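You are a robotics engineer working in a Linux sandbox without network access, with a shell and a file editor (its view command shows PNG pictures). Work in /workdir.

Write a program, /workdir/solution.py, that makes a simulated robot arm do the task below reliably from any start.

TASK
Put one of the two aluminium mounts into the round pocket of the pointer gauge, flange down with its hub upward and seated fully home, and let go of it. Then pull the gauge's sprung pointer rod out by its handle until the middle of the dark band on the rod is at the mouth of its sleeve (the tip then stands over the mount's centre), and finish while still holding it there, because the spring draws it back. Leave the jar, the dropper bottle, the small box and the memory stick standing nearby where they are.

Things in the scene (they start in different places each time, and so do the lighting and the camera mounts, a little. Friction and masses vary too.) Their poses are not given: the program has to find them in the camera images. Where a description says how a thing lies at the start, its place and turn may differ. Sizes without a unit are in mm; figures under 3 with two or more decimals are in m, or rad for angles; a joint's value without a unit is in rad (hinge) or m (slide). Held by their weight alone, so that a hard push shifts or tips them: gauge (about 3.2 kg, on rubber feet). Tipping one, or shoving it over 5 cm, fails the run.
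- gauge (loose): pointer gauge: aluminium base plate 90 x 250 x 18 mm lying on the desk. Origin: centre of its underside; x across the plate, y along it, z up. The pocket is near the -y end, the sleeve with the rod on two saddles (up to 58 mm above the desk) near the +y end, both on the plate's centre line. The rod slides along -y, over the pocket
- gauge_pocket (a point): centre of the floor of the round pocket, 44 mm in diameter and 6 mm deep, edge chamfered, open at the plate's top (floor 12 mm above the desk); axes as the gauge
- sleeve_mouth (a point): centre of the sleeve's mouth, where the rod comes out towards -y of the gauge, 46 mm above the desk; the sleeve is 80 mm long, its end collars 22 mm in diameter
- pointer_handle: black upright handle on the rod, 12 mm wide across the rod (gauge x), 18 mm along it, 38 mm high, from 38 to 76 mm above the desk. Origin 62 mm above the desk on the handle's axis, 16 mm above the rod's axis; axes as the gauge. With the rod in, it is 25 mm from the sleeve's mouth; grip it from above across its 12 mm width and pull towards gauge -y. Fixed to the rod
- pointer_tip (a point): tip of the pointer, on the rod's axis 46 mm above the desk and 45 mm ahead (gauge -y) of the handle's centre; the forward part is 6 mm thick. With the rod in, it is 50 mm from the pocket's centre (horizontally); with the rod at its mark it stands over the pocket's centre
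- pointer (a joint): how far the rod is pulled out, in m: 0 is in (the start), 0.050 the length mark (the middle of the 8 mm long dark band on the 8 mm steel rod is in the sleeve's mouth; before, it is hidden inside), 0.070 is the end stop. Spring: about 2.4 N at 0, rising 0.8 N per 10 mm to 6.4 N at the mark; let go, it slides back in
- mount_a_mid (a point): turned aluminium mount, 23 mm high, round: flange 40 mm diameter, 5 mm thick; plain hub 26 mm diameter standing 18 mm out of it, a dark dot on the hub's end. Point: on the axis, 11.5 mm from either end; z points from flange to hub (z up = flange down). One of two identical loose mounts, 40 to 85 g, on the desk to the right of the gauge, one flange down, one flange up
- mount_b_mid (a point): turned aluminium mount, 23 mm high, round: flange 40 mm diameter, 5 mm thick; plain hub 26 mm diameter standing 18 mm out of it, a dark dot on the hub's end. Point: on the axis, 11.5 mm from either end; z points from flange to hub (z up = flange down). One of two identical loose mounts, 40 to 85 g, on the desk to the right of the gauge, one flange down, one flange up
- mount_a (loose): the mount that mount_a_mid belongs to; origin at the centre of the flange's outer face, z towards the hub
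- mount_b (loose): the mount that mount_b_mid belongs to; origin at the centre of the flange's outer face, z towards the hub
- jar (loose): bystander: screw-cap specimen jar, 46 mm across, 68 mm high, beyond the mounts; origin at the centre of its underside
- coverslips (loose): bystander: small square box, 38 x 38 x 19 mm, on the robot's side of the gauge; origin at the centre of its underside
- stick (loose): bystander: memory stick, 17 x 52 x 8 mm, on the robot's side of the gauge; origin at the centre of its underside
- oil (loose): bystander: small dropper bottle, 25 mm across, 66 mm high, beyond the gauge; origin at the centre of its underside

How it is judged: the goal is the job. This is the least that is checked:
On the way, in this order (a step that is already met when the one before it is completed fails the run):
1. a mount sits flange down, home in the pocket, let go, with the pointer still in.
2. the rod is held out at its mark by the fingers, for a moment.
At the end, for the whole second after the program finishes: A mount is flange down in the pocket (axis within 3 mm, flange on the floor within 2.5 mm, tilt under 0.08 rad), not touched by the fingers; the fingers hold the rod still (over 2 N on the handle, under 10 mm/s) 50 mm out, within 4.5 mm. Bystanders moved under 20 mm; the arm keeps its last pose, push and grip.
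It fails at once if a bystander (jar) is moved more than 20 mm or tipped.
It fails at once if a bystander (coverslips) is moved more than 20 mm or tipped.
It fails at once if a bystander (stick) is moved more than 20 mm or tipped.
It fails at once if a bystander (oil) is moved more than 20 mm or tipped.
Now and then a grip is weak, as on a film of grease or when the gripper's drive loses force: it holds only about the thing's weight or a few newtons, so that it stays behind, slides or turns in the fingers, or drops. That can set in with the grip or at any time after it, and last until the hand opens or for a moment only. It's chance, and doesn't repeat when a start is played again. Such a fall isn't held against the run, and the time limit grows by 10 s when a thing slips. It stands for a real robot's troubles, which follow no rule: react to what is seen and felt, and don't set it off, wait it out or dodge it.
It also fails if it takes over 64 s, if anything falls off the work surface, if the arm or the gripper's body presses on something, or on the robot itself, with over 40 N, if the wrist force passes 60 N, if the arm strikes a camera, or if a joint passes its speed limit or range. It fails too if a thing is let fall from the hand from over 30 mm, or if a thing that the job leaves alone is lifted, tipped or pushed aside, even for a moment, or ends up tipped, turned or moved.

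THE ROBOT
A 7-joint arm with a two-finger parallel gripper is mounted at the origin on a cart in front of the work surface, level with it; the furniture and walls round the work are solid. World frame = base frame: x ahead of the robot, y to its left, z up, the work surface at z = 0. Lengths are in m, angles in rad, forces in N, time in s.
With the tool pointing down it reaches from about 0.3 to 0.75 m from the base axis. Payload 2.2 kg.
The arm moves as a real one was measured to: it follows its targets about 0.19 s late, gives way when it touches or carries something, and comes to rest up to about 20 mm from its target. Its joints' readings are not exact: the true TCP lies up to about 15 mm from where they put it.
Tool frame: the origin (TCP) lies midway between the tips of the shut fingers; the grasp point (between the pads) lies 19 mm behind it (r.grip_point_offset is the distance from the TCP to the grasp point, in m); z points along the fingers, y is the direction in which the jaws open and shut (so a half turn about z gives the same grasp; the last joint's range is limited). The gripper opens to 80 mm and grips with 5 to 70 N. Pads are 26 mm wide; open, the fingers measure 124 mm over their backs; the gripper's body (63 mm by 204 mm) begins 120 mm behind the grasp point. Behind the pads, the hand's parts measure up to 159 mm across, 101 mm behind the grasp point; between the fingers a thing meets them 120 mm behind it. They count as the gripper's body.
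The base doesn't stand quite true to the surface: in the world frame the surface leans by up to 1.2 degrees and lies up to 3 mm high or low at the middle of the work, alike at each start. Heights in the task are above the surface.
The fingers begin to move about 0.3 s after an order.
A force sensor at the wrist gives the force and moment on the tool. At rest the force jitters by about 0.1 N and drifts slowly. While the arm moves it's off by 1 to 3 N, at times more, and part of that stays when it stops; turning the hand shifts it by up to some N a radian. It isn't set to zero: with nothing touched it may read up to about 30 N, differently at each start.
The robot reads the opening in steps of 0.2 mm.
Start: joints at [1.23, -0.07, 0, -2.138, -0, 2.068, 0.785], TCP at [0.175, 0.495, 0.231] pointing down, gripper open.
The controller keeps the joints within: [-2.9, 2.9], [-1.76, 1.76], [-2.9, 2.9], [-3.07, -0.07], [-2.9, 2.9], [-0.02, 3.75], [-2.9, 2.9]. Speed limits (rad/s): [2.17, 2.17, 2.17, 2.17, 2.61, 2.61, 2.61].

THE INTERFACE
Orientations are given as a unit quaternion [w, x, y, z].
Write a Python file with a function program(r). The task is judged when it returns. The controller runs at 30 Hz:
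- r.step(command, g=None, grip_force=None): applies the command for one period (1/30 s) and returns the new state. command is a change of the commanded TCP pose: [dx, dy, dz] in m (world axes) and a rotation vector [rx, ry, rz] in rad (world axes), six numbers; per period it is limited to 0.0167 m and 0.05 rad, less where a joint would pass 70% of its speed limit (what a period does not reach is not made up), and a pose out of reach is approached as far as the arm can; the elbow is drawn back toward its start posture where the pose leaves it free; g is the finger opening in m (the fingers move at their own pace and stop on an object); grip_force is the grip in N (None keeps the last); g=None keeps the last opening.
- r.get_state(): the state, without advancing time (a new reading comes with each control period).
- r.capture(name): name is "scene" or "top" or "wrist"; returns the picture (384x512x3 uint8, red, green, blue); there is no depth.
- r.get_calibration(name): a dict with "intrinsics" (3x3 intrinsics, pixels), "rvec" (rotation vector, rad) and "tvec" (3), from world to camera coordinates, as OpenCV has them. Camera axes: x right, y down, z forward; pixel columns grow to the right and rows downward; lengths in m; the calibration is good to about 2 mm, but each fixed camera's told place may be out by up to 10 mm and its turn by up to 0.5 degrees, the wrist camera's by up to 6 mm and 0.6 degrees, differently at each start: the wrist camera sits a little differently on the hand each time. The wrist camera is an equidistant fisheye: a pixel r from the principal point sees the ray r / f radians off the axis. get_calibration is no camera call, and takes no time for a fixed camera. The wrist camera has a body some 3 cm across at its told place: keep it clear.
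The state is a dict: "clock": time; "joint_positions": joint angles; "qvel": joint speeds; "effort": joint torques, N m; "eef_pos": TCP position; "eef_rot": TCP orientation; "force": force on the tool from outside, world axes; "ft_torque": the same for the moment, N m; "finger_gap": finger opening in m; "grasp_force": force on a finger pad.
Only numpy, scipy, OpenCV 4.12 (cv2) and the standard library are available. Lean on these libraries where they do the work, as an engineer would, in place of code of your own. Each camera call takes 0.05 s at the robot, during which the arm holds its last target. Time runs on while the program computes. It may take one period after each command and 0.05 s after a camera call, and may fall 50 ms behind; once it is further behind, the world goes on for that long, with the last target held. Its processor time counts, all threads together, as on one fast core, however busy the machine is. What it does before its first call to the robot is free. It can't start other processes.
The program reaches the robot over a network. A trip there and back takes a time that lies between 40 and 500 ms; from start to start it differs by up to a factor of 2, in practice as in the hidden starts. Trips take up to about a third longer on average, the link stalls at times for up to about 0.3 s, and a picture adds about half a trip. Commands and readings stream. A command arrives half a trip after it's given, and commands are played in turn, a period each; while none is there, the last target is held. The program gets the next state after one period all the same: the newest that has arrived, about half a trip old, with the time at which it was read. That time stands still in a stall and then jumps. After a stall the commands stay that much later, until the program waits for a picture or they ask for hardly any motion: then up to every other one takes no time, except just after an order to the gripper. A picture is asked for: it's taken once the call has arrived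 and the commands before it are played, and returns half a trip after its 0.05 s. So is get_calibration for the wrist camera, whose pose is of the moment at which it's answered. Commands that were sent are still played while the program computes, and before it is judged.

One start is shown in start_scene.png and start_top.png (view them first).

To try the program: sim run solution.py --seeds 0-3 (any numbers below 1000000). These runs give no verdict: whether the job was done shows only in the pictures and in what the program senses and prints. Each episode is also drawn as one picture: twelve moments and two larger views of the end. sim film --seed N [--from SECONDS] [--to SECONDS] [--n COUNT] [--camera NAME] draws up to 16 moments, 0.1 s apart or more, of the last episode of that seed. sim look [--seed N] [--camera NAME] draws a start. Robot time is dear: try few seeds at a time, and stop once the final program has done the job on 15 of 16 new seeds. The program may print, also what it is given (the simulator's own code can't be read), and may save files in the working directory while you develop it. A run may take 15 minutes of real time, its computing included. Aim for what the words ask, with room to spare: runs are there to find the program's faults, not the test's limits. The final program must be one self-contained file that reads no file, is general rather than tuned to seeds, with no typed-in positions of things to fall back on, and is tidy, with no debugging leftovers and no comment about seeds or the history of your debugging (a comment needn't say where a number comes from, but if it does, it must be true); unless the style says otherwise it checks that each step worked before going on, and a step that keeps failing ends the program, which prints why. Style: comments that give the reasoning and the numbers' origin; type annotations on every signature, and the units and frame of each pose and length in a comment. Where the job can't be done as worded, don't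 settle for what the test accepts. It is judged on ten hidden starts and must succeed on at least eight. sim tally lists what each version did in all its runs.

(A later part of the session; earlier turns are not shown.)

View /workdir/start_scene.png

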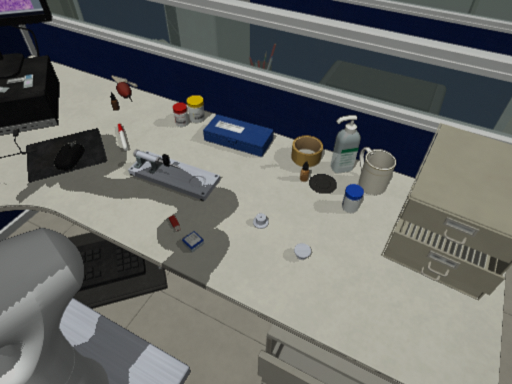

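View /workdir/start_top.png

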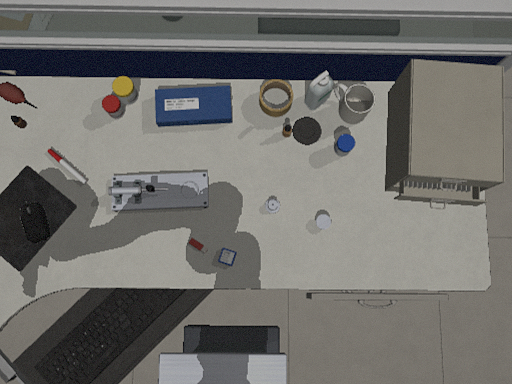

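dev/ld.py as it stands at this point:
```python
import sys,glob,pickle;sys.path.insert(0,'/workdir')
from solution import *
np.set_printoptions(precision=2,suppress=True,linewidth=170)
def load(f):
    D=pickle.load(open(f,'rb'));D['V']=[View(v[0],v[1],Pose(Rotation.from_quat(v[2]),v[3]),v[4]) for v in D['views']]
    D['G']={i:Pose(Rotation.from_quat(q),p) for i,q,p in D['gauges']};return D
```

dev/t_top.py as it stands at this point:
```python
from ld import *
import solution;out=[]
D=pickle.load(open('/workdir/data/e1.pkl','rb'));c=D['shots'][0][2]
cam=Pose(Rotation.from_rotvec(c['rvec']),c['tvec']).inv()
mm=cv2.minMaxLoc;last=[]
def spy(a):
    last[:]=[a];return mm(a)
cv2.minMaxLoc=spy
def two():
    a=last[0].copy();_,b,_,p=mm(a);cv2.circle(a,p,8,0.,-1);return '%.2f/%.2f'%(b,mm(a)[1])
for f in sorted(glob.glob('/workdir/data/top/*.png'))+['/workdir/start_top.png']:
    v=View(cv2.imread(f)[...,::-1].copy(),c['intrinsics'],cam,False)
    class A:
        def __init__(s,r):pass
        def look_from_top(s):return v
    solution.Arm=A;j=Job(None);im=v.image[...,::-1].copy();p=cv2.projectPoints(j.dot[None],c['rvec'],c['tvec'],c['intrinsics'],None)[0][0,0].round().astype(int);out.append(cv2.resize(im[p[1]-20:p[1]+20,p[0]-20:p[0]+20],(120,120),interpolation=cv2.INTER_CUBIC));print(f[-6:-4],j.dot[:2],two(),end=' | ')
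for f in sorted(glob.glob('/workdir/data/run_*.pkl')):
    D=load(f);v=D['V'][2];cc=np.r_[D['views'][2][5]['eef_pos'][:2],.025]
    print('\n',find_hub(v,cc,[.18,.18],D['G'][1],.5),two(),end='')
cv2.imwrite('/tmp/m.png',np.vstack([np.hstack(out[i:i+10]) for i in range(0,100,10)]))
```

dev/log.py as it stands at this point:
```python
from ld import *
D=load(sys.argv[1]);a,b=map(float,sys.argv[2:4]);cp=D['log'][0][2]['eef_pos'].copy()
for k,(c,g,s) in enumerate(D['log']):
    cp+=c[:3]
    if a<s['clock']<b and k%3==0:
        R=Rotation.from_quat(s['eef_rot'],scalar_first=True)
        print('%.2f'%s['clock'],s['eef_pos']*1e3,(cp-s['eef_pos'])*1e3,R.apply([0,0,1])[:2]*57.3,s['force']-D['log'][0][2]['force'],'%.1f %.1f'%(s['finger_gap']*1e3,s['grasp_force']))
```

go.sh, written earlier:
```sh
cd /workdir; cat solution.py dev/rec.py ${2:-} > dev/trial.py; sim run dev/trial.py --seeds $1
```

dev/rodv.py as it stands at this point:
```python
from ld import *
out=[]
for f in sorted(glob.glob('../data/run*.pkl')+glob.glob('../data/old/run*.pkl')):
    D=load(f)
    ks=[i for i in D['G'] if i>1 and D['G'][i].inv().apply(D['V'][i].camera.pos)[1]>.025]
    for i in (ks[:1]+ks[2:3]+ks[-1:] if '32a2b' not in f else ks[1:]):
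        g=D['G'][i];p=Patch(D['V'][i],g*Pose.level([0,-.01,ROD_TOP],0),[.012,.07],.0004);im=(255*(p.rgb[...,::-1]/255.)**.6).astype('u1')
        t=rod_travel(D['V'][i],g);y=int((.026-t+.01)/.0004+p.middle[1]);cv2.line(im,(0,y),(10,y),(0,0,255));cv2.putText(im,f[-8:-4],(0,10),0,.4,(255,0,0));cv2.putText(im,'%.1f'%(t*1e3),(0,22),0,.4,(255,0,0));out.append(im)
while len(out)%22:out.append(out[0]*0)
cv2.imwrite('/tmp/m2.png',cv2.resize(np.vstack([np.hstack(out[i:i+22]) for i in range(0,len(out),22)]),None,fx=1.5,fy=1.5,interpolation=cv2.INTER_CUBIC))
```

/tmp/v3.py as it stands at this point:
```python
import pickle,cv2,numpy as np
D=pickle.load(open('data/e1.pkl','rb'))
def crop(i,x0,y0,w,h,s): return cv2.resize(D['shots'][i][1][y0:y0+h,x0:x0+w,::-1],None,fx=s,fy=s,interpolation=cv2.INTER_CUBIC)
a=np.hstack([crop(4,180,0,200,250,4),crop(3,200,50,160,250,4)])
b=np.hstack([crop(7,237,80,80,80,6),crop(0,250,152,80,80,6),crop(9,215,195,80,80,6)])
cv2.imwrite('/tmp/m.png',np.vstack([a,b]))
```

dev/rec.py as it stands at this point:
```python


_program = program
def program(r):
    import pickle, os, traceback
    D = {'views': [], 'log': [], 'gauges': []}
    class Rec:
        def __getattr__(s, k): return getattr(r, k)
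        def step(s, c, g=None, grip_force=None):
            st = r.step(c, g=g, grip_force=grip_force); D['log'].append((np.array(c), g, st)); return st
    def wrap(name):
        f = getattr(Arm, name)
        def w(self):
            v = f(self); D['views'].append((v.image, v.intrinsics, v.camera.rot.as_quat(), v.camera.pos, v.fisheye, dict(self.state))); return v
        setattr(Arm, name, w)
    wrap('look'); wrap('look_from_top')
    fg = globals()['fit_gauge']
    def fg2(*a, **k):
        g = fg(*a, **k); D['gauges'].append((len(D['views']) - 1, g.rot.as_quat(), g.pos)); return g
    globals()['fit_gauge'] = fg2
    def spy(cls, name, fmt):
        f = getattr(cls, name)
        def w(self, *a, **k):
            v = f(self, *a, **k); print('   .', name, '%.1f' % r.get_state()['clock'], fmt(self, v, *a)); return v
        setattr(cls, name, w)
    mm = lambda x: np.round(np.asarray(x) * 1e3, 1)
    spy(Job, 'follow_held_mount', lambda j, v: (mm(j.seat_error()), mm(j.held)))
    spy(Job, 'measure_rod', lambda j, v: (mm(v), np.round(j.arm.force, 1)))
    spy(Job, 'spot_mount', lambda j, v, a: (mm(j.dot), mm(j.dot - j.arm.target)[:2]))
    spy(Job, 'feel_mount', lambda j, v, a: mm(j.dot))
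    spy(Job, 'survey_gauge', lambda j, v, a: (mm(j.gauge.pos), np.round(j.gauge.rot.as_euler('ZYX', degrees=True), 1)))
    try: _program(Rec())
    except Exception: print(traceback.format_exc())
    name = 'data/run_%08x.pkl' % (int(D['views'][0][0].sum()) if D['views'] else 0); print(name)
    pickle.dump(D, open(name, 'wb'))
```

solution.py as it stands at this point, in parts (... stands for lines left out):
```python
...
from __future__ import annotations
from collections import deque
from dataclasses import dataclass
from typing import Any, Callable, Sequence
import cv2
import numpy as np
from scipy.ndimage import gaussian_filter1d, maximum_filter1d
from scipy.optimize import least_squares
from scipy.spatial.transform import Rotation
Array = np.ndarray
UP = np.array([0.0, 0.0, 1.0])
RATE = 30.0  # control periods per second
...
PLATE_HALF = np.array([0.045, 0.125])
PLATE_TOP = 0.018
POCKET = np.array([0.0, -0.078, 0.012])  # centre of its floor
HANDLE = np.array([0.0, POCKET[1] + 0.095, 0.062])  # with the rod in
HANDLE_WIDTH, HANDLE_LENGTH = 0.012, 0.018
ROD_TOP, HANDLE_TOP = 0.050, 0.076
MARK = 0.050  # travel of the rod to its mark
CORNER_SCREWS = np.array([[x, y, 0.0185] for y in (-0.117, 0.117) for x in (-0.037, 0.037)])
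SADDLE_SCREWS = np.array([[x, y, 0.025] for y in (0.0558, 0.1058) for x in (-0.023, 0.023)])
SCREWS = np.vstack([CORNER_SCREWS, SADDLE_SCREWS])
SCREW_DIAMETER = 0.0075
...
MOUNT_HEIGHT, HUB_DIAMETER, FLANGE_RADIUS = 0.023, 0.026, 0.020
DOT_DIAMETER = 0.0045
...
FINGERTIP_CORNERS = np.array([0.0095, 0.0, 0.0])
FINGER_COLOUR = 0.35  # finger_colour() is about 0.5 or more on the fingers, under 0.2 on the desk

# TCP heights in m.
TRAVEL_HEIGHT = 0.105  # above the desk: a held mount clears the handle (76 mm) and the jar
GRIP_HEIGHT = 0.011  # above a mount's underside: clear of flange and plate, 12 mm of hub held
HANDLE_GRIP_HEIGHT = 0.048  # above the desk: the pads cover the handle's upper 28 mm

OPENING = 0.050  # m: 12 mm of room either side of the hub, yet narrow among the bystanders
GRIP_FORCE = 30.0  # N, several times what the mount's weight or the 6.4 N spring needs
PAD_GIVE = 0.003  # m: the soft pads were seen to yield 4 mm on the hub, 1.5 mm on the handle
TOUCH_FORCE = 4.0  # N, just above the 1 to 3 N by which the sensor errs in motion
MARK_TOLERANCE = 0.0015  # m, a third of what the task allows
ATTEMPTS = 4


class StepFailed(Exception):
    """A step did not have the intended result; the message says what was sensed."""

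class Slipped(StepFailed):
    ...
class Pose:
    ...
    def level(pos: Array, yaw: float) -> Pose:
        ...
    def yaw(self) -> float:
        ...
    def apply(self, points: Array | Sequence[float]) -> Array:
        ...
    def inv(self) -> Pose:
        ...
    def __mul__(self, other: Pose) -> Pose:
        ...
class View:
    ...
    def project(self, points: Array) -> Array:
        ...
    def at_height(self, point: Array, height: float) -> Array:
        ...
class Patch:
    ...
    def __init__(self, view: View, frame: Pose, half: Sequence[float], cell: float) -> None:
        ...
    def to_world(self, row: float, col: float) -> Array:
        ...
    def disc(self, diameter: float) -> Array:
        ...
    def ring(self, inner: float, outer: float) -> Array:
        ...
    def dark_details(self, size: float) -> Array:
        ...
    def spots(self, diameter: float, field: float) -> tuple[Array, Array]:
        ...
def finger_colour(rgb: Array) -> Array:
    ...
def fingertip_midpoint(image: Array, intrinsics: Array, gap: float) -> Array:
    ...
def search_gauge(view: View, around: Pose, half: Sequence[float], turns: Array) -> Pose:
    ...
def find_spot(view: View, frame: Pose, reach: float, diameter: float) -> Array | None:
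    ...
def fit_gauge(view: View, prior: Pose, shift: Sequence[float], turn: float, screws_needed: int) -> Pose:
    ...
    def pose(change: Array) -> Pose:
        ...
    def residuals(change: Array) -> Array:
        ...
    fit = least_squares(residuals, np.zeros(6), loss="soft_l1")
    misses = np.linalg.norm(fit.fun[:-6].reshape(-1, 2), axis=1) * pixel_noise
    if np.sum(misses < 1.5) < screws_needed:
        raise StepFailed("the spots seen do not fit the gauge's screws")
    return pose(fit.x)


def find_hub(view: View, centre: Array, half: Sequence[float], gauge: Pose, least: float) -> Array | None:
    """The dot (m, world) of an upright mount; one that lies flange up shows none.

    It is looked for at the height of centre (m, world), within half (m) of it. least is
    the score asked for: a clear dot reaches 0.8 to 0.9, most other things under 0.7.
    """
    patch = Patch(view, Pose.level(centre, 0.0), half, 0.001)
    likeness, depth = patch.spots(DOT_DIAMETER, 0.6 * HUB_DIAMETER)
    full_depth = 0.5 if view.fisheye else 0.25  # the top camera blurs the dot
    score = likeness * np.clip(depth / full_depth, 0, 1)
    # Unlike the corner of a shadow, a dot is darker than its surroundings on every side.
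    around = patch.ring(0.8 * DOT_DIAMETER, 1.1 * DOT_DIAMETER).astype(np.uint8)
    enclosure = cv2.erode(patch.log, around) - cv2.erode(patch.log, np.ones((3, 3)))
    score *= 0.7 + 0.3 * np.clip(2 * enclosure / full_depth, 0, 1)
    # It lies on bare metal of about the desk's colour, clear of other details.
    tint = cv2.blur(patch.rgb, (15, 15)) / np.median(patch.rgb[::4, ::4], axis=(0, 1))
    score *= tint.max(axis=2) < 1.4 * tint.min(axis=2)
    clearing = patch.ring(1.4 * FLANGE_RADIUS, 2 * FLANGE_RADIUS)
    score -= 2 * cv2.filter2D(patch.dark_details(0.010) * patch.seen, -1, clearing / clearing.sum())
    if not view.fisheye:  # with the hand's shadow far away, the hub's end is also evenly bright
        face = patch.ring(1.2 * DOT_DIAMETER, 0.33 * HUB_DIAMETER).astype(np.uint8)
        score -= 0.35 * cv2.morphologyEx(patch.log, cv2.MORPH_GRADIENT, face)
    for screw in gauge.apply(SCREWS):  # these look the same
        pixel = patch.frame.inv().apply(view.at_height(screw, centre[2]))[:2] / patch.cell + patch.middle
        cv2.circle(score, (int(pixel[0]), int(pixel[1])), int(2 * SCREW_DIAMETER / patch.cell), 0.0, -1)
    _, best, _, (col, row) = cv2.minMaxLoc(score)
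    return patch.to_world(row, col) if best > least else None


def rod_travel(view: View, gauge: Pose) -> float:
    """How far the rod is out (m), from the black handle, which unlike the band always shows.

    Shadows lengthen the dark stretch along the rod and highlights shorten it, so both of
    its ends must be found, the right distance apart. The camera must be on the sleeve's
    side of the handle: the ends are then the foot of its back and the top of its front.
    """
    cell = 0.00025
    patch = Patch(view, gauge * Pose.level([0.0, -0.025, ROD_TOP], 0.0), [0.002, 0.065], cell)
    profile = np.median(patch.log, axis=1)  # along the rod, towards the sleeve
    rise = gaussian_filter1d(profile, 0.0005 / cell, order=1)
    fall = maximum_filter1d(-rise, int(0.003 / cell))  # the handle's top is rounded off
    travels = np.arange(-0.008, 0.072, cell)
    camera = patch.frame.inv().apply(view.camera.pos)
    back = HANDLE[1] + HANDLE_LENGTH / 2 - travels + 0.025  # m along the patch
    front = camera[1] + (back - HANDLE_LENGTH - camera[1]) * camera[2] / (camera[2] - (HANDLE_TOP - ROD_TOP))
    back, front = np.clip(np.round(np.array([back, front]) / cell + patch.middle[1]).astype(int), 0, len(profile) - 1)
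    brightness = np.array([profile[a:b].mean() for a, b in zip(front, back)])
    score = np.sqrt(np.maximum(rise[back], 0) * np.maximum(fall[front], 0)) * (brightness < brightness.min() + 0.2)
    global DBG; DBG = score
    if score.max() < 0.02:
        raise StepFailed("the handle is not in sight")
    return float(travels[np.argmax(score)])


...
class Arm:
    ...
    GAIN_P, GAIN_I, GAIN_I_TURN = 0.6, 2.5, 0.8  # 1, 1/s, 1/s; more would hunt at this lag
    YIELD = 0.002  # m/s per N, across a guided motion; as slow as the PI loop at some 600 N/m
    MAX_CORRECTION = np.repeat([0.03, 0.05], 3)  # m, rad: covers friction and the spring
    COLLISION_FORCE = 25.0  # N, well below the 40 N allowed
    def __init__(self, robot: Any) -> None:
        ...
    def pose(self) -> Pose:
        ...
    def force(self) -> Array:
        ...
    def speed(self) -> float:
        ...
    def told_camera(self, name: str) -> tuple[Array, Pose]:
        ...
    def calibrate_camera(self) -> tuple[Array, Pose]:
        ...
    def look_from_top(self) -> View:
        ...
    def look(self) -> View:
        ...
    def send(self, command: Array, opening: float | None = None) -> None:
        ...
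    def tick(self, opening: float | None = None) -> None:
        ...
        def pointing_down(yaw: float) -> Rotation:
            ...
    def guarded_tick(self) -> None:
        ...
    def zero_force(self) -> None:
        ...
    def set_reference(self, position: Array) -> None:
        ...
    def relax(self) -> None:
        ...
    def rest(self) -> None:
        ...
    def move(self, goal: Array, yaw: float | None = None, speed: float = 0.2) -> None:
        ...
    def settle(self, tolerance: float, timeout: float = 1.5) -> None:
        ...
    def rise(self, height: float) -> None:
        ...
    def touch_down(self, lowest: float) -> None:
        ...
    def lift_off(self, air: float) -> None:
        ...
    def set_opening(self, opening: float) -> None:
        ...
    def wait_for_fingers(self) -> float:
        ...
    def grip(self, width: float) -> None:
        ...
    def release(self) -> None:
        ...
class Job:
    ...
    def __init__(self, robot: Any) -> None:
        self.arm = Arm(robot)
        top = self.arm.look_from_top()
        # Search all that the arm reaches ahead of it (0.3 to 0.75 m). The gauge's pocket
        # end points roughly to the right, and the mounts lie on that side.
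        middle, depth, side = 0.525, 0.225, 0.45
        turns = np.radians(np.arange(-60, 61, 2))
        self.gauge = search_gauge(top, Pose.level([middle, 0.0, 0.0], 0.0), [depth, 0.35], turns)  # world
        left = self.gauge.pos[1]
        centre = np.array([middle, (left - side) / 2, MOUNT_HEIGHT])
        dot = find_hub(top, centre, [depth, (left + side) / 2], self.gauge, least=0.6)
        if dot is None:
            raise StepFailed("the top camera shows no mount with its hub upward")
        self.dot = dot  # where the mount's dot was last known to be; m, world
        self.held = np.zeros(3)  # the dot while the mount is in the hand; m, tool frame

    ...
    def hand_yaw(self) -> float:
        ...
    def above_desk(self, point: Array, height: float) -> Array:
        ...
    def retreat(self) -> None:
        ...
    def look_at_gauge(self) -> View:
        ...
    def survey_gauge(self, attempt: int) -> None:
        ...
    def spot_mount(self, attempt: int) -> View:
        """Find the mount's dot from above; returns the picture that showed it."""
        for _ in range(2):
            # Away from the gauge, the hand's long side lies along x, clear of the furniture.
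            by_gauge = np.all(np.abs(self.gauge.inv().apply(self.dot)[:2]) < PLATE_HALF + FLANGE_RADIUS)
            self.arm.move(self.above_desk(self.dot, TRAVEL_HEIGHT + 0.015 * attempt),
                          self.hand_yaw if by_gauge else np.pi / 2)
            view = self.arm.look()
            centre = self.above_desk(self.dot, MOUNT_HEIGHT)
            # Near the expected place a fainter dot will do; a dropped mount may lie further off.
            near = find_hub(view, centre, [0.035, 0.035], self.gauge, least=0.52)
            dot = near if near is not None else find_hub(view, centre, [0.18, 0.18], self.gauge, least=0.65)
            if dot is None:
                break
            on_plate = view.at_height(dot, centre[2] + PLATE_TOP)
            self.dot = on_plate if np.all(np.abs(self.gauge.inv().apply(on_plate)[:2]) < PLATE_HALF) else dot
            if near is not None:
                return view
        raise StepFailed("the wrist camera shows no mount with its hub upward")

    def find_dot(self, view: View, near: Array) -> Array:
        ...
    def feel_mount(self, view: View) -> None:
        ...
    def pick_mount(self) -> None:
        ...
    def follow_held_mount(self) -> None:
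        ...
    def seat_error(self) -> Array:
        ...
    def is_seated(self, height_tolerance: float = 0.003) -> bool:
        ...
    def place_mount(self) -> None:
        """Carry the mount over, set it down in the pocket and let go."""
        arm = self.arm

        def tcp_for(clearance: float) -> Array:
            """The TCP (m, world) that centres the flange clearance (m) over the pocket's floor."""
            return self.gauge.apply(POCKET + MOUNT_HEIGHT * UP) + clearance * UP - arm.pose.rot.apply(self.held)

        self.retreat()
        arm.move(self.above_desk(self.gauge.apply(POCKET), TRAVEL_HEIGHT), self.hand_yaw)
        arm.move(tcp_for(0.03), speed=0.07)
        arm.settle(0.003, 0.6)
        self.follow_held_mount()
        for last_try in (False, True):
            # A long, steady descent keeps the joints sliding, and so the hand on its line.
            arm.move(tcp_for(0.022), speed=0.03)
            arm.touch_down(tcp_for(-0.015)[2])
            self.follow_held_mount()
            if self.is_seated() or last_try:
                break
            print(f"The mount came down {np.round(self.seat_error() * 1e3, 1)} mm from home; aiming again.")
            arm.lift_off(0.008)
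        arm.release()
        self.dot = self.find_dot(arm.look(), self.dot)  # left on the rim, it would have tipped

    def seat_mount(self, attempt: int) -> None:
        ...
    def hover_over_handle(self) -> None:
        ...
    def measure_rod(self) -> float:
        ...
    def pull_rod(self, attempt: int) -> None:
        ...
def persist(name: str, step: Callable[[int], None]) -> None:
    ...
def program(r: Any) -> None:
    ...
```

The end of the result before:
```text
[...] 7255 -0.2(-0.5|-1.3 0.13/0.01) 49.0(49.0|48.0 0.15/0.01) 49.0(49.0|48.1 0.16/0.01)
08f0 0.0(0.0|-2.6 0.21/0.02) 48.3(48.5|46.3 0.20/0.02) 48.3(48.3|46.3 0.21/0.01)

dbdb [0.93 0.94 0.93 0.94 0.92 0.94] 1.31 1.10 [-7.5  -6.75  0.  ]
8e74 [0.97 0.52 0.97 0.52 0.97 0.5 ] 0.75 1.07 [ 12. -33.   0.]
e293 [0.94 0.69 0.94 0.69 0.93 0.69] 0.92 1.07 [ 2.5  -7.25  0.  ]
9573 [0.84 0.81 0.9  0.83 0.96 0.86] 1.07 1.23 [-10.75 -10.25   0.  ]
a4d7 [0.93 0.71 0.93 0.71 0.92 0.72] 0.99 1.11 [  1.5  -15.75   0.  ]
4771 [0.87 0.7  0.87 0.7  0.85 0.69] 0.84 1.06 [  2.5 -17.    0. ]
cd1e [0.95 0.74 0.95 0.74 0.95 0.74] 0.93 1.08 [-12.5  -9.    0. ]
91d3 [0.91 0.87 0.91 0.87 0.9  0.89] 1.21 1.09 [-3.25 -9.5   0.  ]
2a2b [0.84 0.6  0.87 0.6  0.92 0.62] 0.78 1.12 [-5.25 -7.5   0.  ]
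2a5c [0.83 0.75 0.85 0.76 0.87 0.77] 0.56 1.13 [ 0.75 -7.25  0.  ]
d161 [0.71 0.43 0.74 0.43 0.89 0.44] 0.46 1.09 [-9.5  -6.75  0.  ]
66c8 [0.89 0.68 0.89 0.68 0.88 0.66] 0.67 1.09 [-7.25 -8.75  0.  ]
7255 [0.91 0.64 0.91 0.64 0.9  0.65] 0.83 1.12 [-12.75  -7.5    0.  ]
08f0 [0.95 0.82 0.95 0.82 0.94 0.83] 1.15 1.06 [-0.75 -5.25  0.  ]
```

```bash
cd /workdir; python3 - <<'E'
s=open('solution.py').read()
def rep(a,b):
    global s
    assert s.count(a)==1,(s.count(a),a); s=s.replace(a,b)
rep("    global DBG; DBG = score\n","")
rep("if score.max() < 0.02:","if score.max() < 0.06:  # the handle scores 0.13 or more")
rep('''    likeness, depth = patch.spots(DOT_DIAMETER, 0.6 * HUB_DIAMETER)
    full_depth = 0.5 if view.fisheye else 0.25  # the top camera blurs the dot
''','''    # The top camera blurs the dot; in wrist pictures the hand's shadow may pass close by it.
    field, full_depth = (0.010, 0.4) if view.fisheye else (0.0156, 0.25)
    likeness, depth = patch.spots(DOT_DIAMETER, field)
''')
rep("MARK_TOLERANCE = 0.0015  # m, a third of what the task allows","MARK_TOLERANCE = 0.0012  # m, about a quarter of what the task allows")
open('solution.py','w').write(s)
E
cd dev; python3 - <<'E'
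from ld import *
mm=cv2.minMaxLoc;last=[]
def spy(a):
    last[:]=[a];return mm(a)
cv2.minMaxLoc=spy;out=[]
for f in sorted(glob.glob('../data/run*.pkl')+glob.glob('../data/old/run*.pkl')):
    D=load(f);o=[]
    ks=[2]+[i for i in D['G'] if i>2 and D['views'][i][5]['eef_pos'][2]>.09][:1]
    for i in ks:
        v=D['V'][i];c=np.r_[D['views'][i][5]['eef_pos'][:2],.025];g=D['G'].get(i,D['G'][1])
        find_hub(v,c,[.18,.18],g,.5);a=last[0].copy();P=Patch(v,Pose.level(c,0),[.18,.18],.001)
        for k in range(2):
            _,b,_,p=mm(a);cv2.circle(a,p,6,0.,-1);o.append(b)
            im=cv2.resize(cv2.getRectSubPix(P.rgb,(60,60),p)[...,::-1],(150,150)).copy();cv2.putText(im,'%.2f'%b,(0,15),0,.5,(0,0,255));out.append(im)
while len(out)%12:out.append(out[0]*0)
cv2.imwrite('/tmp/m.png',np.vstack([np.hstack(out[i:i+12]) for i in range(0,len(out),12)]))
E
```

View /tmp/m.png

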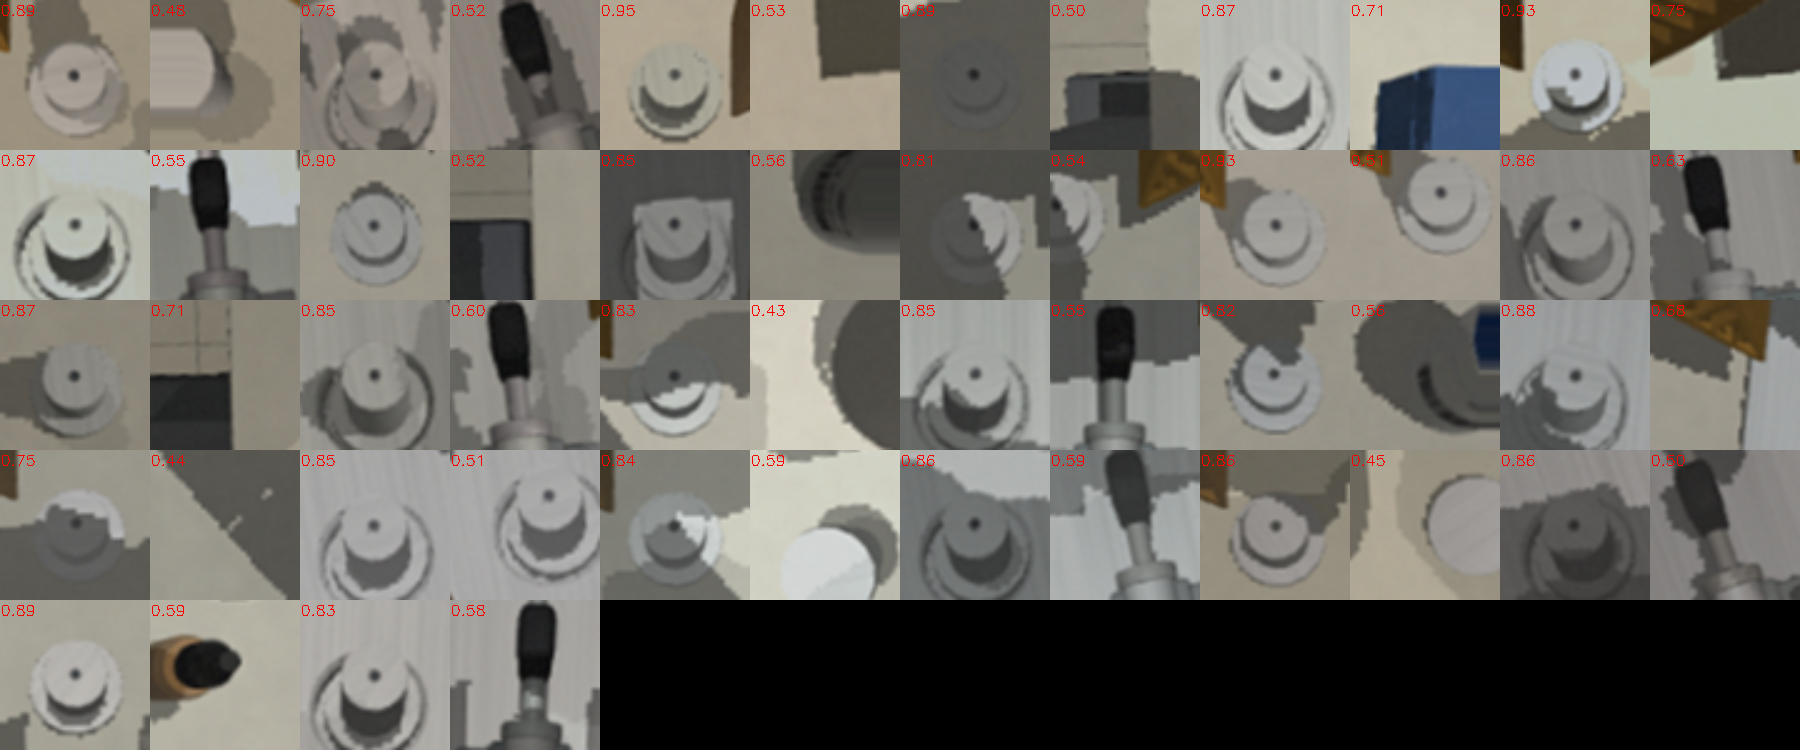

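```bash
cd /workdir; python3 - <<'E'
s=open('solution.py').read()
def rep(a,b):
    global s
    assert s.count(a)==1,(s.count(a),a); s=s.replace(a,b)
rep('''patch.ring(0.8 * DOT_DIAMETER, 1.1 * DOT_DIAMETER).astype(np.uint8)
    enclosure = cv2.erode(patch.log, around) - cv2.erode(patch.log, np.ones((3, 3)))
    score *= 0.7 + 0.3 * np''','''patch.ring(DOT_DIAMETER, 1.6 * DOT_DIAMETER).astype(np.uint8)
    smooth = cv2.blur(patch.log, (3, 3))
    enclosure = cv2.erode(smooth, around) - smooth
    score *= 0.7 + 0.3 * np''')
rep("gauge: Pose, least: float) -> Array | None:","gauge: Pose, doubt: float) -> Array | None:")
rep('''within half (m) of it. least is
    the score asked for: a clear dot reaches 0.8 to 0.9, most other things under 0.7.''','''within half (m) of it. A dot
    scores 0.75 to 0.95, little else over 0.6; doubt is taken off per m from centre.''')
rep('''    _, best, _, (col, row) = cv2.minMaxLoc(score)
    return patch.to_world(row, col) if best > least else None''','''    rows, cols = np.indices(score.shape)
    score -= doubt * patch.cell * np.hypot(cols - patch.middle[0], rows - patch.middle[1])
    _, best, _, (col, row) = cv2.minMaxLoc(score)
    return patch.to_world(row, col) if best > 0.58 else None''')
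rep("self.gauge, least=0.6)","self.gauge, doubt=0.0)")
rep('''            # Near the expected place a fainter dot will do; a dropped mount may lie further off.
            near = find_hub(view, centre, [0.035, 0.035], self.gauge, least=0.52)
            dot = near if near is not None else find_hub(view, centre, [0.18, 0.18], self.gauge, least=0.65)
''','''            dot = find_hub(view, centre, [0.18, 0.18], self.gauge, doubt=1.0)  # a dropped one may lie far off
''')
rep("            if near is not None:\n","            if np.linalg.norm(dot - centre) < 0.04:  # else look again from right above it\n")
open('solution.py','w').write(s)
E
cd dev; python3 - <<'E'
from ld import *
mm=cv2.minMaxLoc;last=[]
def spy(a):
    last[:]=[a];return mm(a)
cv2.minMaxLoc=spy;out=[]
for f in sorted(glob.glob('../data/run*.pkl')+glob.glob('../data/old/run*.pkl')):
    D=load(f);o=[]
    ks=[2]+[i for i in D['G'] if i>2 and D['views'][i][5]['eef_pos'][2]>.09][:1]
    for i in ks:
        v=D['V'][i];c=np.r_[D['views'][i][5]['eef_pos'][:2],.025];g=D['G'].get(i,D['G'][1])
        find_hub(v,c,[.18,.18],g,0);a=last[0].copy()
        for k in range(2):
            _,b,_,p=mm(a);cv2.circle(a,p,6,0.,-1);o.append(b)
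    print(np.array(o),end='')
print()
for f in sorted(glob.glob('../data/run*.pkl')):
    D=load(f);ks=sorted(D['G']);a,b=ks[1:3];sa,sb=D['views'][a][5],D['views'][b][5]
    pa,pb=D['G'][a].apply(POCKET+MOUNT_HEIGHT*UP),D['G'][b].apply(POCKET+MOUNT_HEIGHT*UP)
    v=D['V'][b];T=lambda s:Pose(Rotation.from_quat(s['eef_rot'],scalar_first=True),s['eef_pos'])
    held=T(sb).inv().apply(find_spot(v,Pose.level(T(sb).apply([0,0,-.012]),0),.008,DOT_DIAMETER))
    print(f[-8:-4],'drift',(pb-pa)*1e3,end=' servo err')
    for h in (25,20,15,10,7,3,0.5):
        s=next(s for c,g,s in D['log'] if s['clock']>sa['clock'] and s['eef_pos'][2]<sb['eef_pos'][2]+h*1e-3);print(np.round((T(s).apply(held)-pa)[:2]*1e3,1),end='')
    print()
E
sed -i 's/D\[.G.\]\[1\],.5)/D["G"][1],0)/' t_top.py; python3 t_top.py | tr '|' '\n' | grep -o "0\.[0-9]*/0\.[0-9]*" | awk -F/ 'NR<=101{if(m==""||$1<m)m=$1; if($2>M)M=$2; if(d==""||$1-$2<d)d=$1-$2}END{print m,M,d}'
```

```text
[0.89 0.44 0.75 0.34][0.95 0.53][0.89 0.46 0.87 0.63][0.93 0.65 0.87 0.54][0.9  0.46 0.85 0.53][0.81 0.47][0.93 0.43 0.86 0.55][0.87 0.6  0.85 0.52][0.83 0.43 0.85 0.5 ][0.82 0.5  0.88 0.58][0.75 0.45 0.85 0.46][0.84 0.46 0.86 0.46][0.86 0.44 0.86 0.4 ][0.89 0.59 0.83 0.43]
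2a2b drift [-0.33  0.43 -0.12] servo err[ 0.5 -0.4][ 0.7 -0.8][ 1.1 -0.7][ 1.5 -0.5][ 1.6 -0.7][ 1.  -0.5][ 0.7 -0.5]
2a5c drift [-0.7   0.72 -0.12] servo err[ 2.5 -0.4][ 0.2 -0.9][-0.  -0.6][ 0.3 -0.2][ 0.  -0.4][-0.3 -0.7][-0.2 -0.6]
d161 drift [-0.79  0.46 -0.15] servo err[ 1.2 -0.5][ 0.8 -1. ][ 0.  -0.5][-0.  -0.3][-0.2 -0.7][-0.2 -0.6][-0.2 -0.4]
66c8 drift [-0.65  0.6  -0.19] servo err[-0.2 -0.5][-0.1 -0. ][ 0.2 -0.3][ 0.6 -0.5][ 0.7 -0.3][ 0.8 -0.3][ 0.9 -0.4]
7255 drift [-0.79  0.47 -0.14] servo err[ 0.4 -0.8][ 0.5 -0.3][ 0.9 -0.7][ 1.2 -0.3][ 1.2 -0.2][ 1.3 -0.3][ 1.4 -0.4]
08f0 drift [-0.62  0.64 -0.14] servo err[ 0.7 -0.1][ 0.8 -0.2][ 1.2 -0.6][ 1.7 -0.1][ 1.7 -0. ][ 0.9 -0.3][ 0.6 -0.4]
0.79 0.79 0.09
```

```bash
cd /workdir; python3 - <<'E'
s=open('solution.py').read()
def rep(a,b):
    global s
    assert s.count(a)==1,(s.count(a),a); s=s.replace(a,b)
rep('''OPENING = 0.050''','''# The arm was measured to stray by about this much (m, world) in its last 30 mm of descent.
DESCENT_DRIFT = np.array([0.0012, -0.0008, 0.0])
OPENING = 0.050''')
rep("arm.move(tcp_for(0.022), speed=0.03)","arm.move(tcp_for(0.022) - DESCENT_DRIFT, speed=0.03)")
rep("arm.move(tcp_for(0.03), speed=0.07)","arm.move(tcp_for(0.03) - DESCENT_DRIFT, speed=0.07)")
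open('solution.py','w').write(s)
s=open('dev/rec.py').read()
s=s.replace("            st = r.step(c, g=g,","            g = fumble(r.get_state(), g)\n            st = r.step(c, g=g,").replace("_program = program","_program = program\ndef fumble(s, g): return g")
open('dev/rec.py','w').write(s)
for name,cond in (('carry',"s['eef_pos'][2] > .09 and s['eef_pos'][1] > -.17"),('pocket',"F['up'] and s['eef_pos'][2] < .075")):
    open(f'dev/f_{name}.py','w').write(f'''
F = dict(n=0, a=False, b=False, up=False, p=None)
def fumble(s, g):
    m = .018 < s['finger_gap'] < .026 and s['grasp_force'] > 20; h = .006 < s['finger_gap'] < .013 and s['grasp_force'] > 20
    F['up'] |= bool(m and s['eef_pos'][2] > .09)
    if h and F['p'] is None: F['p'] = s['eef_pos']
    if m and not F['a'] and {cond}: F['a'] = True; F['n'] = 5; print('FUMBLE mount', s['clock']); return .029
    if h and not F['b'] and np.linalg.norm(s['eef_pos'] - F['p']) > .03: F['b'] = True; F['n'] = {5 if name=='carry' else 3}; print('FUMBLE handle', s['clock']); return .014
    if F['n']:
        F['n'] -= 1
        if F['n'] == 0: return 0.0
    return g
''')
E
mv data/run_* data/old; (bash dev/go.sh 104 dev/f_carry.py;  bash dev/go.sh 105 dev/f_pocket.py) | sed 's/np.float64//; s/array//g'
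```

```text
seed 104: ran (52.99 s, 0.33 s of it while the program computed)
  peaks (forces smoothed over 0.04 s; joint_speed as a share of its limit): {'wrist_N': 10.54, 'joint_speed': 0.32}
  printed:
       . survey_gauge 3.8 (([560.6,  48.1,   2.9]), ([-11.1,  -3. ,  -0.4]))
       . spot_mount 7.3 (([ 487.6, -351.9,   25.9]), ([-10.,  -3.]))
       . feel_mount 11.8 [ 489.3 -354.2   26.6]
    FUMBLE mount 16.6667
    Seating the mount, attempt 1: it slipped out of the fingers.
       . spot_mount 19.7 (([548.9, -13.1,  43.9]), ([ 8.5, 11.1]))
       . feel_mount 24.6 [551.1 -11.8  44.8]
       . follow_held_mount 30.5 (([ 0.3,  0.8, 30.9]), ([ -0.2,  -0.3, -11.8]))
       . follow_held_mount 33.0 (([1.6, 0.6, 1.4]), ([ -0.2,  -0.3, -11.8]))
    Mount seated, measured [1.3 0.8 1.3] mm from the pocket's centre.
       . measure_rod 39.5 ((0.3), ([-6.9,  0.1,  5.7]))
    FUMBLE handle 40.7
    Pulling the rod, attempt 1: it slipped out of the fingers.
       . measure_rod 47.5 ((0.3), ([-7.1, -0.4,  5.6]))
       . measure_rod 50.4 ((48.0), ([ 1.3,  6.4, -0.2]))
       . measure_rod 51.3 ((50.0), ([1.3, 6.5, 0.1]))
       . measure_rod 51.6 ((50.0), ([ 1.3,  6.5, -0.1]))
    Holding the rod 50.0 mm out.
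    data/run_03eed161.pkl
seed 104 drawn, picture: /workdir/pics/film_18_104.png
1 run
seed 105: ran (46.88 s, 0.23 s of it while the program computed)
  peaks (forces smoothed over 0.04 s; joint_speed as a share of its limit): {'wrist_N': 9.26, 'joint_speed': 0.34}
  printed:
       . survey_gauge 3.9 (([542.2,  31.7,   1.8]), ([-0.5, -2.5, -0.7]))
       . spot_mount 7.2 (([ 606.2, -345.3,   24.8]), ([-5., -6.]))
       . feel_mount 11.8 [ 609.1 -344.1   29.8]
    FUMBLE mount 17.7667
    Seating the mount, attempt 1: it slipped out of the fingers.
       . spot_mount 21.5 (([542.5, -45.3,  42.8]), ([5.1, 0.8]))
       . feel_mount 26.1 [541.5 -44.9  38.8]
    Mount seated, measured [2.4 0.2 1.1] mm from the pocket's centre.
       . measure_rod 32.7 ((0.0), ([-1.1,  0.1,  1.4]))
    FUMBLE handle 33.825
    Pulling the rod, attempt 1: it slipped out of the fingers.
       . measure_rod 41.5 ((-0.2), ([-0.7,  0.3,  0.1]))
       . measure_rod 44.2 ((48.3), ([-0.1,  6.4, -0.1]))
       . measure_rod 45.2 ((50.0), ([-0.2,  6.9, -0.2]))
       . measure_rod 45.5 ((50.0), ([-0.1,  6.9, -0.1]))
    Holding the rod 50.0 mm out.
    data/run_03d32a2b.pkl
seed 105 drawn, picture: /workdir/pics/film_19_105.png
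1 run
```

View /workdir/pics/film_18_104.png

```bash
cd /workdir; python3 dev/log.py data/run_03eed161.pkl 37 39.6; python3 dev/log.py data/run_03eed161.pkl 40.5 43; cat solution.py | sed -n 1,75p
```

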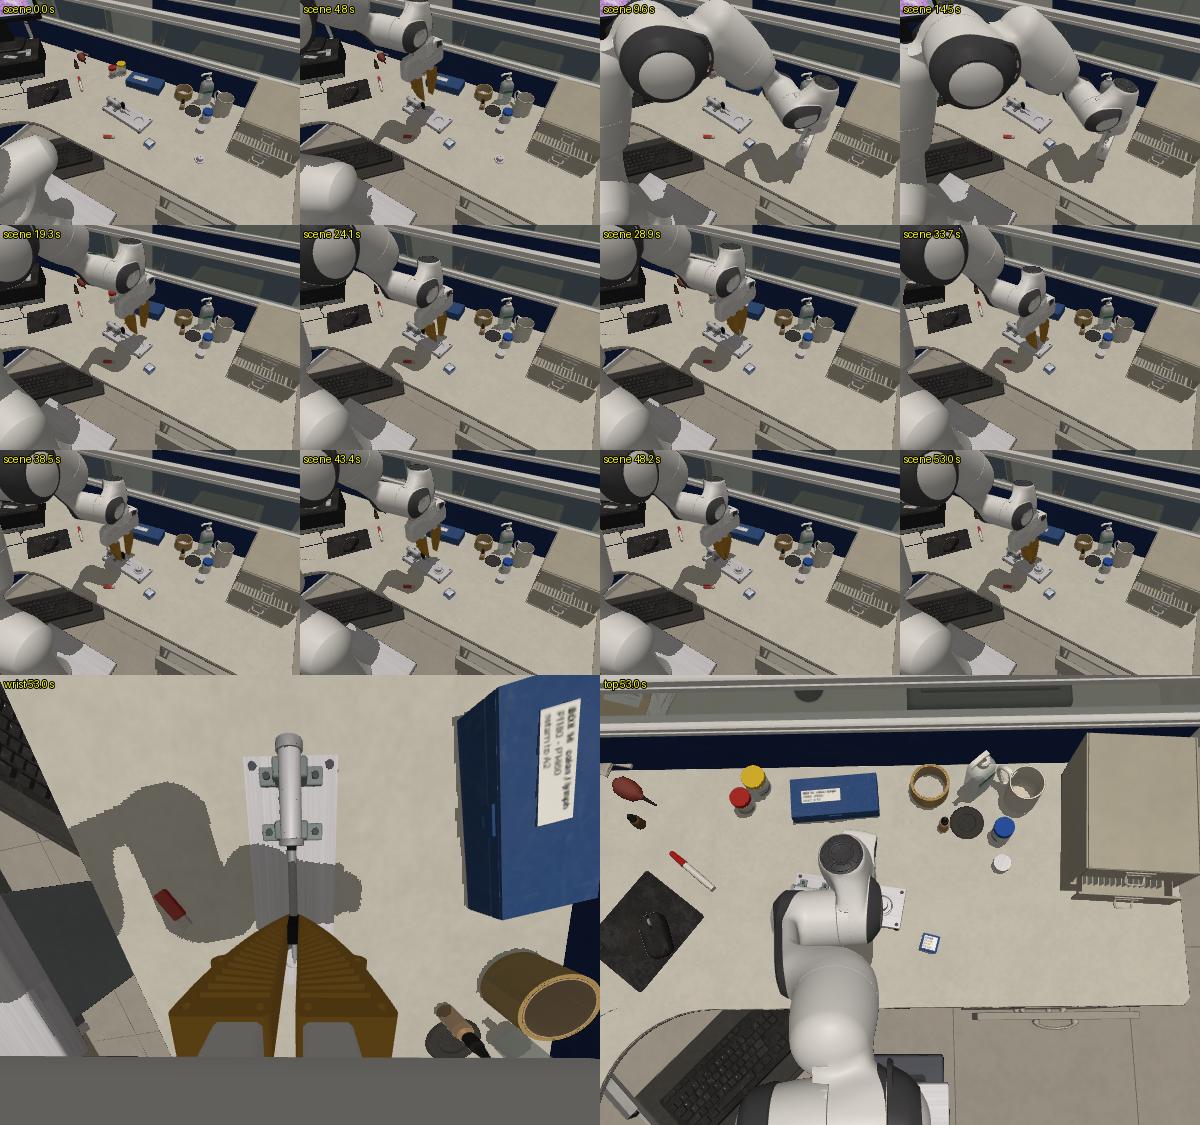

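```text
37.04 [555.74  68.7  104.02] [ 3.2  -2.74 -9.22] [ 3.24 -0.03] [-0.09  0.09  0.56] 50.1 0.0
37.14 [554.5   68.58 101.01] [  5.84  -2.84 -11.76] [ 2.94 -0.12] [0.27 0.48 0.78] 50.1 0.0
37.24 [553.03  68.01  96.8 ] [  9.34  -2.12 -13.47] [ 2.53 -0.25] [-0.74 -0.63 -0.4 ] 50.1 0.0
37.34 [551.97  67.27  91.88] [ 12.62  -0.95 -14.65] [ 2.08 -0.39] [-0.56 -0.2   0.33] 50.1 0.0
37.44 [551.8   66.8   86.59] [ 14.71   0.03 -15.39] [ 1.67 -0.52] [-0.88 -0.27 -0.43] 50.1 0.0
37.54 [553.31  66.9   80.96] [ 14.67   0.22 -15.48] [ 1.54 -0.6 ] [-0.21  0.59 -0.55] 50.1 0.0
37.64 [555.38  67.36  74.83] [ 13.13  -0.26 -14.49] [ 1.56 -0.65] [-0.38  0.59 -0.38] 50.1 0.0
37.74 [557.17  67.84  68.52] [ 11.48  -0.95 -12.46] [ 1.6  -0.68] [-0.46 -0.27 -0.68] 50.1 0.0
37.84 [558.36  68.08  62.52] [10.36 -1.4  -9.65] [ 1.64 -0.72] [-0.32  0.29  0.47] 50.1 0.0
37.94 [559.03  67.99  57.38] [ 9.8  -1.37 -6.34] [ 1.69 -0.75] [-0.91  0.49  0.17] 50.1 0.0
38.04 [559.57  67.79  53.51] [ 9.3  -1.07 -2.83] [ 1.74 -0.78] [-0.36  0.13 -0.15] 50.1 0.0
38.14 [560.05  67.62  51.07] [ 8.73 -0.75 -0.39] [ 1.8  -0.81] [-0.27 -0.11 -0.45] 50.1 0.0
38.24 [560.43  67.64  50.05] [ 8.19 -0.66  0.53] [ 1.86 -0.84] [-0.19 -0.6  -0.03] 50.1 0.0
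38.34 [560.86  67.85  50.08] [ 7.59 -0.9   0.32] [ 1.95 -0.86] [-0.26  0.26  0.17] 50.1 0.0
38.44 [561.29  68.13  50.23] [ 7.16 -1.17  0.18] [ 2.03 -0.87] [-0.11  0.01  0.55] 50.1 0.0
38.54 [561.55  68.29  50.3 ] [ 6.91 -1.33  0.1 ] [ 2.09 -0.89] [0.03 0.26 0.18] 50.1 0.0
38.64 [561.62  68.32  50.34] [ 6.83 -1.36  0.07] [ 2.1 -0.9] [-0.23  0.37 -0.01] 49.7 0.0
38.74 [561.65  68.22  50.33] [ 6.8  -1.26  0.07] [ 2.11 -0.92] [-0.4   0.    0.22] 42.2 0.0
38.84 [561.67  68.11  50.34] [ 6.78 -1.15  0.07] [ 2.11 -0.93] [-0.35  0.38  0.15] 32.7 0.0
38.94 [561.69  68.03  50.34] [ 6.76 -1.08  0.06] [ 2.11 -0.94] [-0.17  0.22  0.14] 22.8 0.0
39.04 [560.87  68.15  49.92] [ 7.58 -1.19  0.49] [ 2.01 -0.97] [-10.66   2.99   8.75] 12.8 5.6
39.14 [559.86  68.5   49.66] [ 8.59 -1.54  0.74] [ 1.9  -1.04] [-7.05 -0.49  5.17] 9.9 30.0
39.24 [559.85  68.47  49.65] [ 8.6  -1.52  0.75] [ 1.89 -1.05] [-6.92 -0.21  5.69] 9.9 30.0
39.34 [559.86  68.48  49.66] [ 8.6  -1.52  0.74] [ 1.9  -1.05] [-7.24  0.    5.76] 9.9 30.0
39.57 [559.86  68.49  49.65] [ 8.21 -2.01  1.35] [ 1.9  -1.07] [-6.96  0.05  5.37] 9.9 30.0
40.57 [555.24  44.42  49.84] [ -6.66 -24.67   6.86] [ 2.1  -1.49] [-0.03  4.4  -0.69] 9.9 30.0
40.67 [554.34  39.39  49.85] [ -6.85 -22.53   6.72] [ 2.16 -1.52] [ 0.75  4.87 -1.06] 9.9 30.0
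40.77 [553.61  35.31  49.85] [ -6.82 -20.5    6.56] [ 2.24 -1.54] [ 1.54  5.3  -0.81] 9.9 30.0
40.87 [553.08  32.42  49.85] [ -6.75 -19.9    6.42] [ 2.32 -1.54] [ 2.07  4.95 -1.18] 9.9 30.0
40.97 [552.74  30.47  49.85] [ -6.72 -20.17   6.24] [ 2.38 -1.55] [ 1.27  5.7  -0.95] 9.9 30.0
41.07 [552.46  28.82  49.86] [ -6.71 -21.01   6.06] [ 2.42 -1.55] [0.67 6.12 0.52] 10.6 17.0
41.17 [551.58  24.47  50.01] [ -5.95 -18.75   5.9 ] [ 2.37 -1.63] [ 0.37  1.55 -0.91] 13.5 0.0
41.27 [550.03  15.42  49.84] [-3.45 -6.52  5.94] [ 2.25 -1.77] [ 0.04  0.29 -0.23] 11.8 0.0
41.37 [549.1    8.63  49.84] [-1.23  4.27  5.87] [ 2.19 -1.84] [ 0.16 -1.36 -0.45] 3.3 0.0
41.47 [549.05   7.46  49.97] [ 0.11  1.88 -0.15] [ 2.19 -1.85] [-0.05 -0.25  0.41] 0.4 0.0
41.57 [548.96   8.37  49.87] [ 0.2   0.97 -0.06] [ 2.19 -1.83] [-0.34  0.12  0.12] 0.4 0.0
41.67 [548.63   8.37  49.5 ] [0.53 0.97 0.31] [ 2.19 -1.83] [-0.43  0.18  0.22] 0.4 0.0
41.77 [548.36   8.36  49.24] [0.81 0.98 0.57] [ 2.18 -1.82] [-0.1   0.04  0.02] 0.8 0.0
41.87 [548.27   8.37  49.16] [0.89 0.97 0.65] [ 2.18 -1.82] [-0.38 -0.15 -0.2 ] 8.1 0.0
41.97 [548.27   8.38  49.15] [0.89 0.96 0.66] [ 2.18 -1.82] [-0.43  0.48  0.11] 17.8 0.0
42.07 [548.27   8.37  49.15] [0.9  0.97 0.66] [ 2.18 -1.82] [-0.43  0.13  0.  ] 27.7 0.0
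42.08 [548.27   8.37  49.16] [0.89 0.97 0.65] [ 2.18 -1.82] [-0.33  0.09 -0.32] 29.4 0.0
42.27 [548.27   8.37  49.15] [0.89 0.97 0.66] [ 2.18 -1.82] [-0.02  0.16 -0.13] 47.2 0.0
42.37 [548.28   8.38  49.16] [1.47 0.53 2.66] [ 2.18 -1.82] [-0.31  0.06 -0.03] 49.7 0.0
42.47 [548.27   8.37  49.15] [1.68 0.61 9.4 ] [ 2.18 -1.82] [0.07 0.01 0.11] 49.9 0.0
42.57 [548.27   8.38  49.16] [ 1.87  0.66 19.75] [ 2.18 -1.82] [-0.22 -0.01  0.09] 50.1 0.0
42.67 [548.59   8.39  49.76] [ 1.59  0.67 31.26] [ 2.24 -1.82] [-0.54 -0.   -0.53] 50.1 0.0
42.77 [550.62   8.5   53.75] [-0.96  0.53 39.01] [ 2.66 -1.8 ] [ 0.75 -0.23 -0.13] 50.1 0.0
42.87 [554.18   8.68  62.2 ] [-5.58  0.3  39.98] [ 3.42 -1.76] [0.79 0.24 0.09] 50.1 0.0
42.97 [555.18   8.62  73.49] [-8.    0.35 33.85] [ 3.77 -1.75] [-0.26  0.82 -0.87] 50.1 0.0
"""Seat a mount in the pointer gauge's pocket, then hold the rod out at its mark.

The top camera only says roughly where things are (its calibration and the joint
readings are each out by a centimetre or so). Every contact is prepared with the wrist
camera from close by, where those errors cancel, and heights are settled by touch.
Bare aluminium can vanish against the desk, so the landmarks are the dark details: the
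gauge's screws and handle, and the dot on a mount's hub.

Units are m, rad, N and s. Frames:
  world  the base frame as the joint readings give it
  tool   origin at the TCP, z along the fingers, y along the jaws' travel
  gauge  origin under the plate's centre, x across it, y towards the sleeve, z up
"""
from __future__ import annotations

from collections import deque
from dataclasses import dataclass
from typing import Any, Callable, Sequence

import cv2
import numpy as np
from scipy.ndimage import gaussian_filter1d, maximum_filter1d
from scipy.optimize import least_squares
from scipy.spatial.transform import Rotation

Array = np.ndarray
UP = np.array([0.0, 0.0, 1.0])
RATE = 30.0  # control periods per second

# Gauge, in m in the gauge frame. Heights and distances along the rod are from the task;
# the screws and the pocket's y were measured in wrist pictures.
PLATE_HALF = np.array([0.045, 0.125])
PLATE_TOP = 0.018
POCKET = np.array([0.0, -0.078, 0.012])  # centre of its floor
HANDLE = np.array([0.0, POCKET[1] + 0.095, 0.062])  # with the rod in
HANDLE_WIDTH, HANDLE_LENGTH = 0.012, 0.018
ROD_TOP, HANDLE_TOP = 0.050, 0.076
MARK = 0.050  # travel of the rod to its mark
CORNER_SCREWS = np.array([[x, y, 0.0185] for y in (-0.117, 0.117) for x in (-0.037, 0.037)])
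SADDLE_SCREWS = np.array([[x, y, 0.025] for y in (0.0558, 0.1058) for x in (-0.023, 0.023)])
SCREWS = np.vstack([CORNER_SCREWS, SADDLE_SCREWS])
SCREW_DIAMETER = 0.0075

# Mount, in m: sizes from the task, the dot measured in wrist pictures.
MOUNT_HEIGHT, HUB_DIAMETER, FLANGE_RADIUS = 0.023, 0.026, 0.020
DOT_DIAMETER = 0.0045

# Midpoint of the two fingertip corners that the wrist camera sees; m, tool frame.
# Its x was measured by averaging over several of the camera's told mountings.
FINGERTIP_CORNERS = np.array([0.0095, 0.0, 0.0])
FINGER_COLOUR = 0.35  # finger_colour() is about 0.5 or more on the fingers, under 0.2 on the desk

# TCP heights in m.
TRAVEL_HEIGHT = 0.105  # above the desk: a held mount clears the handle (76 mm) and the jar
GRIP_HEIGHT = 0.011  # above a mount's underside: clear of flange and plate, 12 mm of hub held
HANDLE_GRIP_HEIGHT = 0.048  # above the desk: the pads cover the handle's upper 28 mm

# The arm was measured to stray by about this much (m, world) in its last 30 mm of descent.
DESCENT_DRIFT = np.array([0.0012, -0.0008, 0.0])
OPENING = 0.050  # m: 12 mm of room either side of the hub, yet narrow among the bystanders
GRIP_FORCE = 30.0  # N, several times what the mount's weight or the 6.4 N spring needs
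PAD_GIVE = 0.003  # m: the soft pads were seen to yield 4 mm on the hub, 1.5 mm on the handle
TOUCH_FORCE = 4.0  # N, just above the 1 to 3 N by which the sensor errs in motion
MARK_TOLERANCE = 0.0012  # m, about a quarter of what the task allows
ATTEMPTS = 4


class StepFailed(Exception):
    """A step did not have the intended result; the message says what was sensed."""


class Slipped(StepFailed):
    """The fingers have lost what they held."""
```

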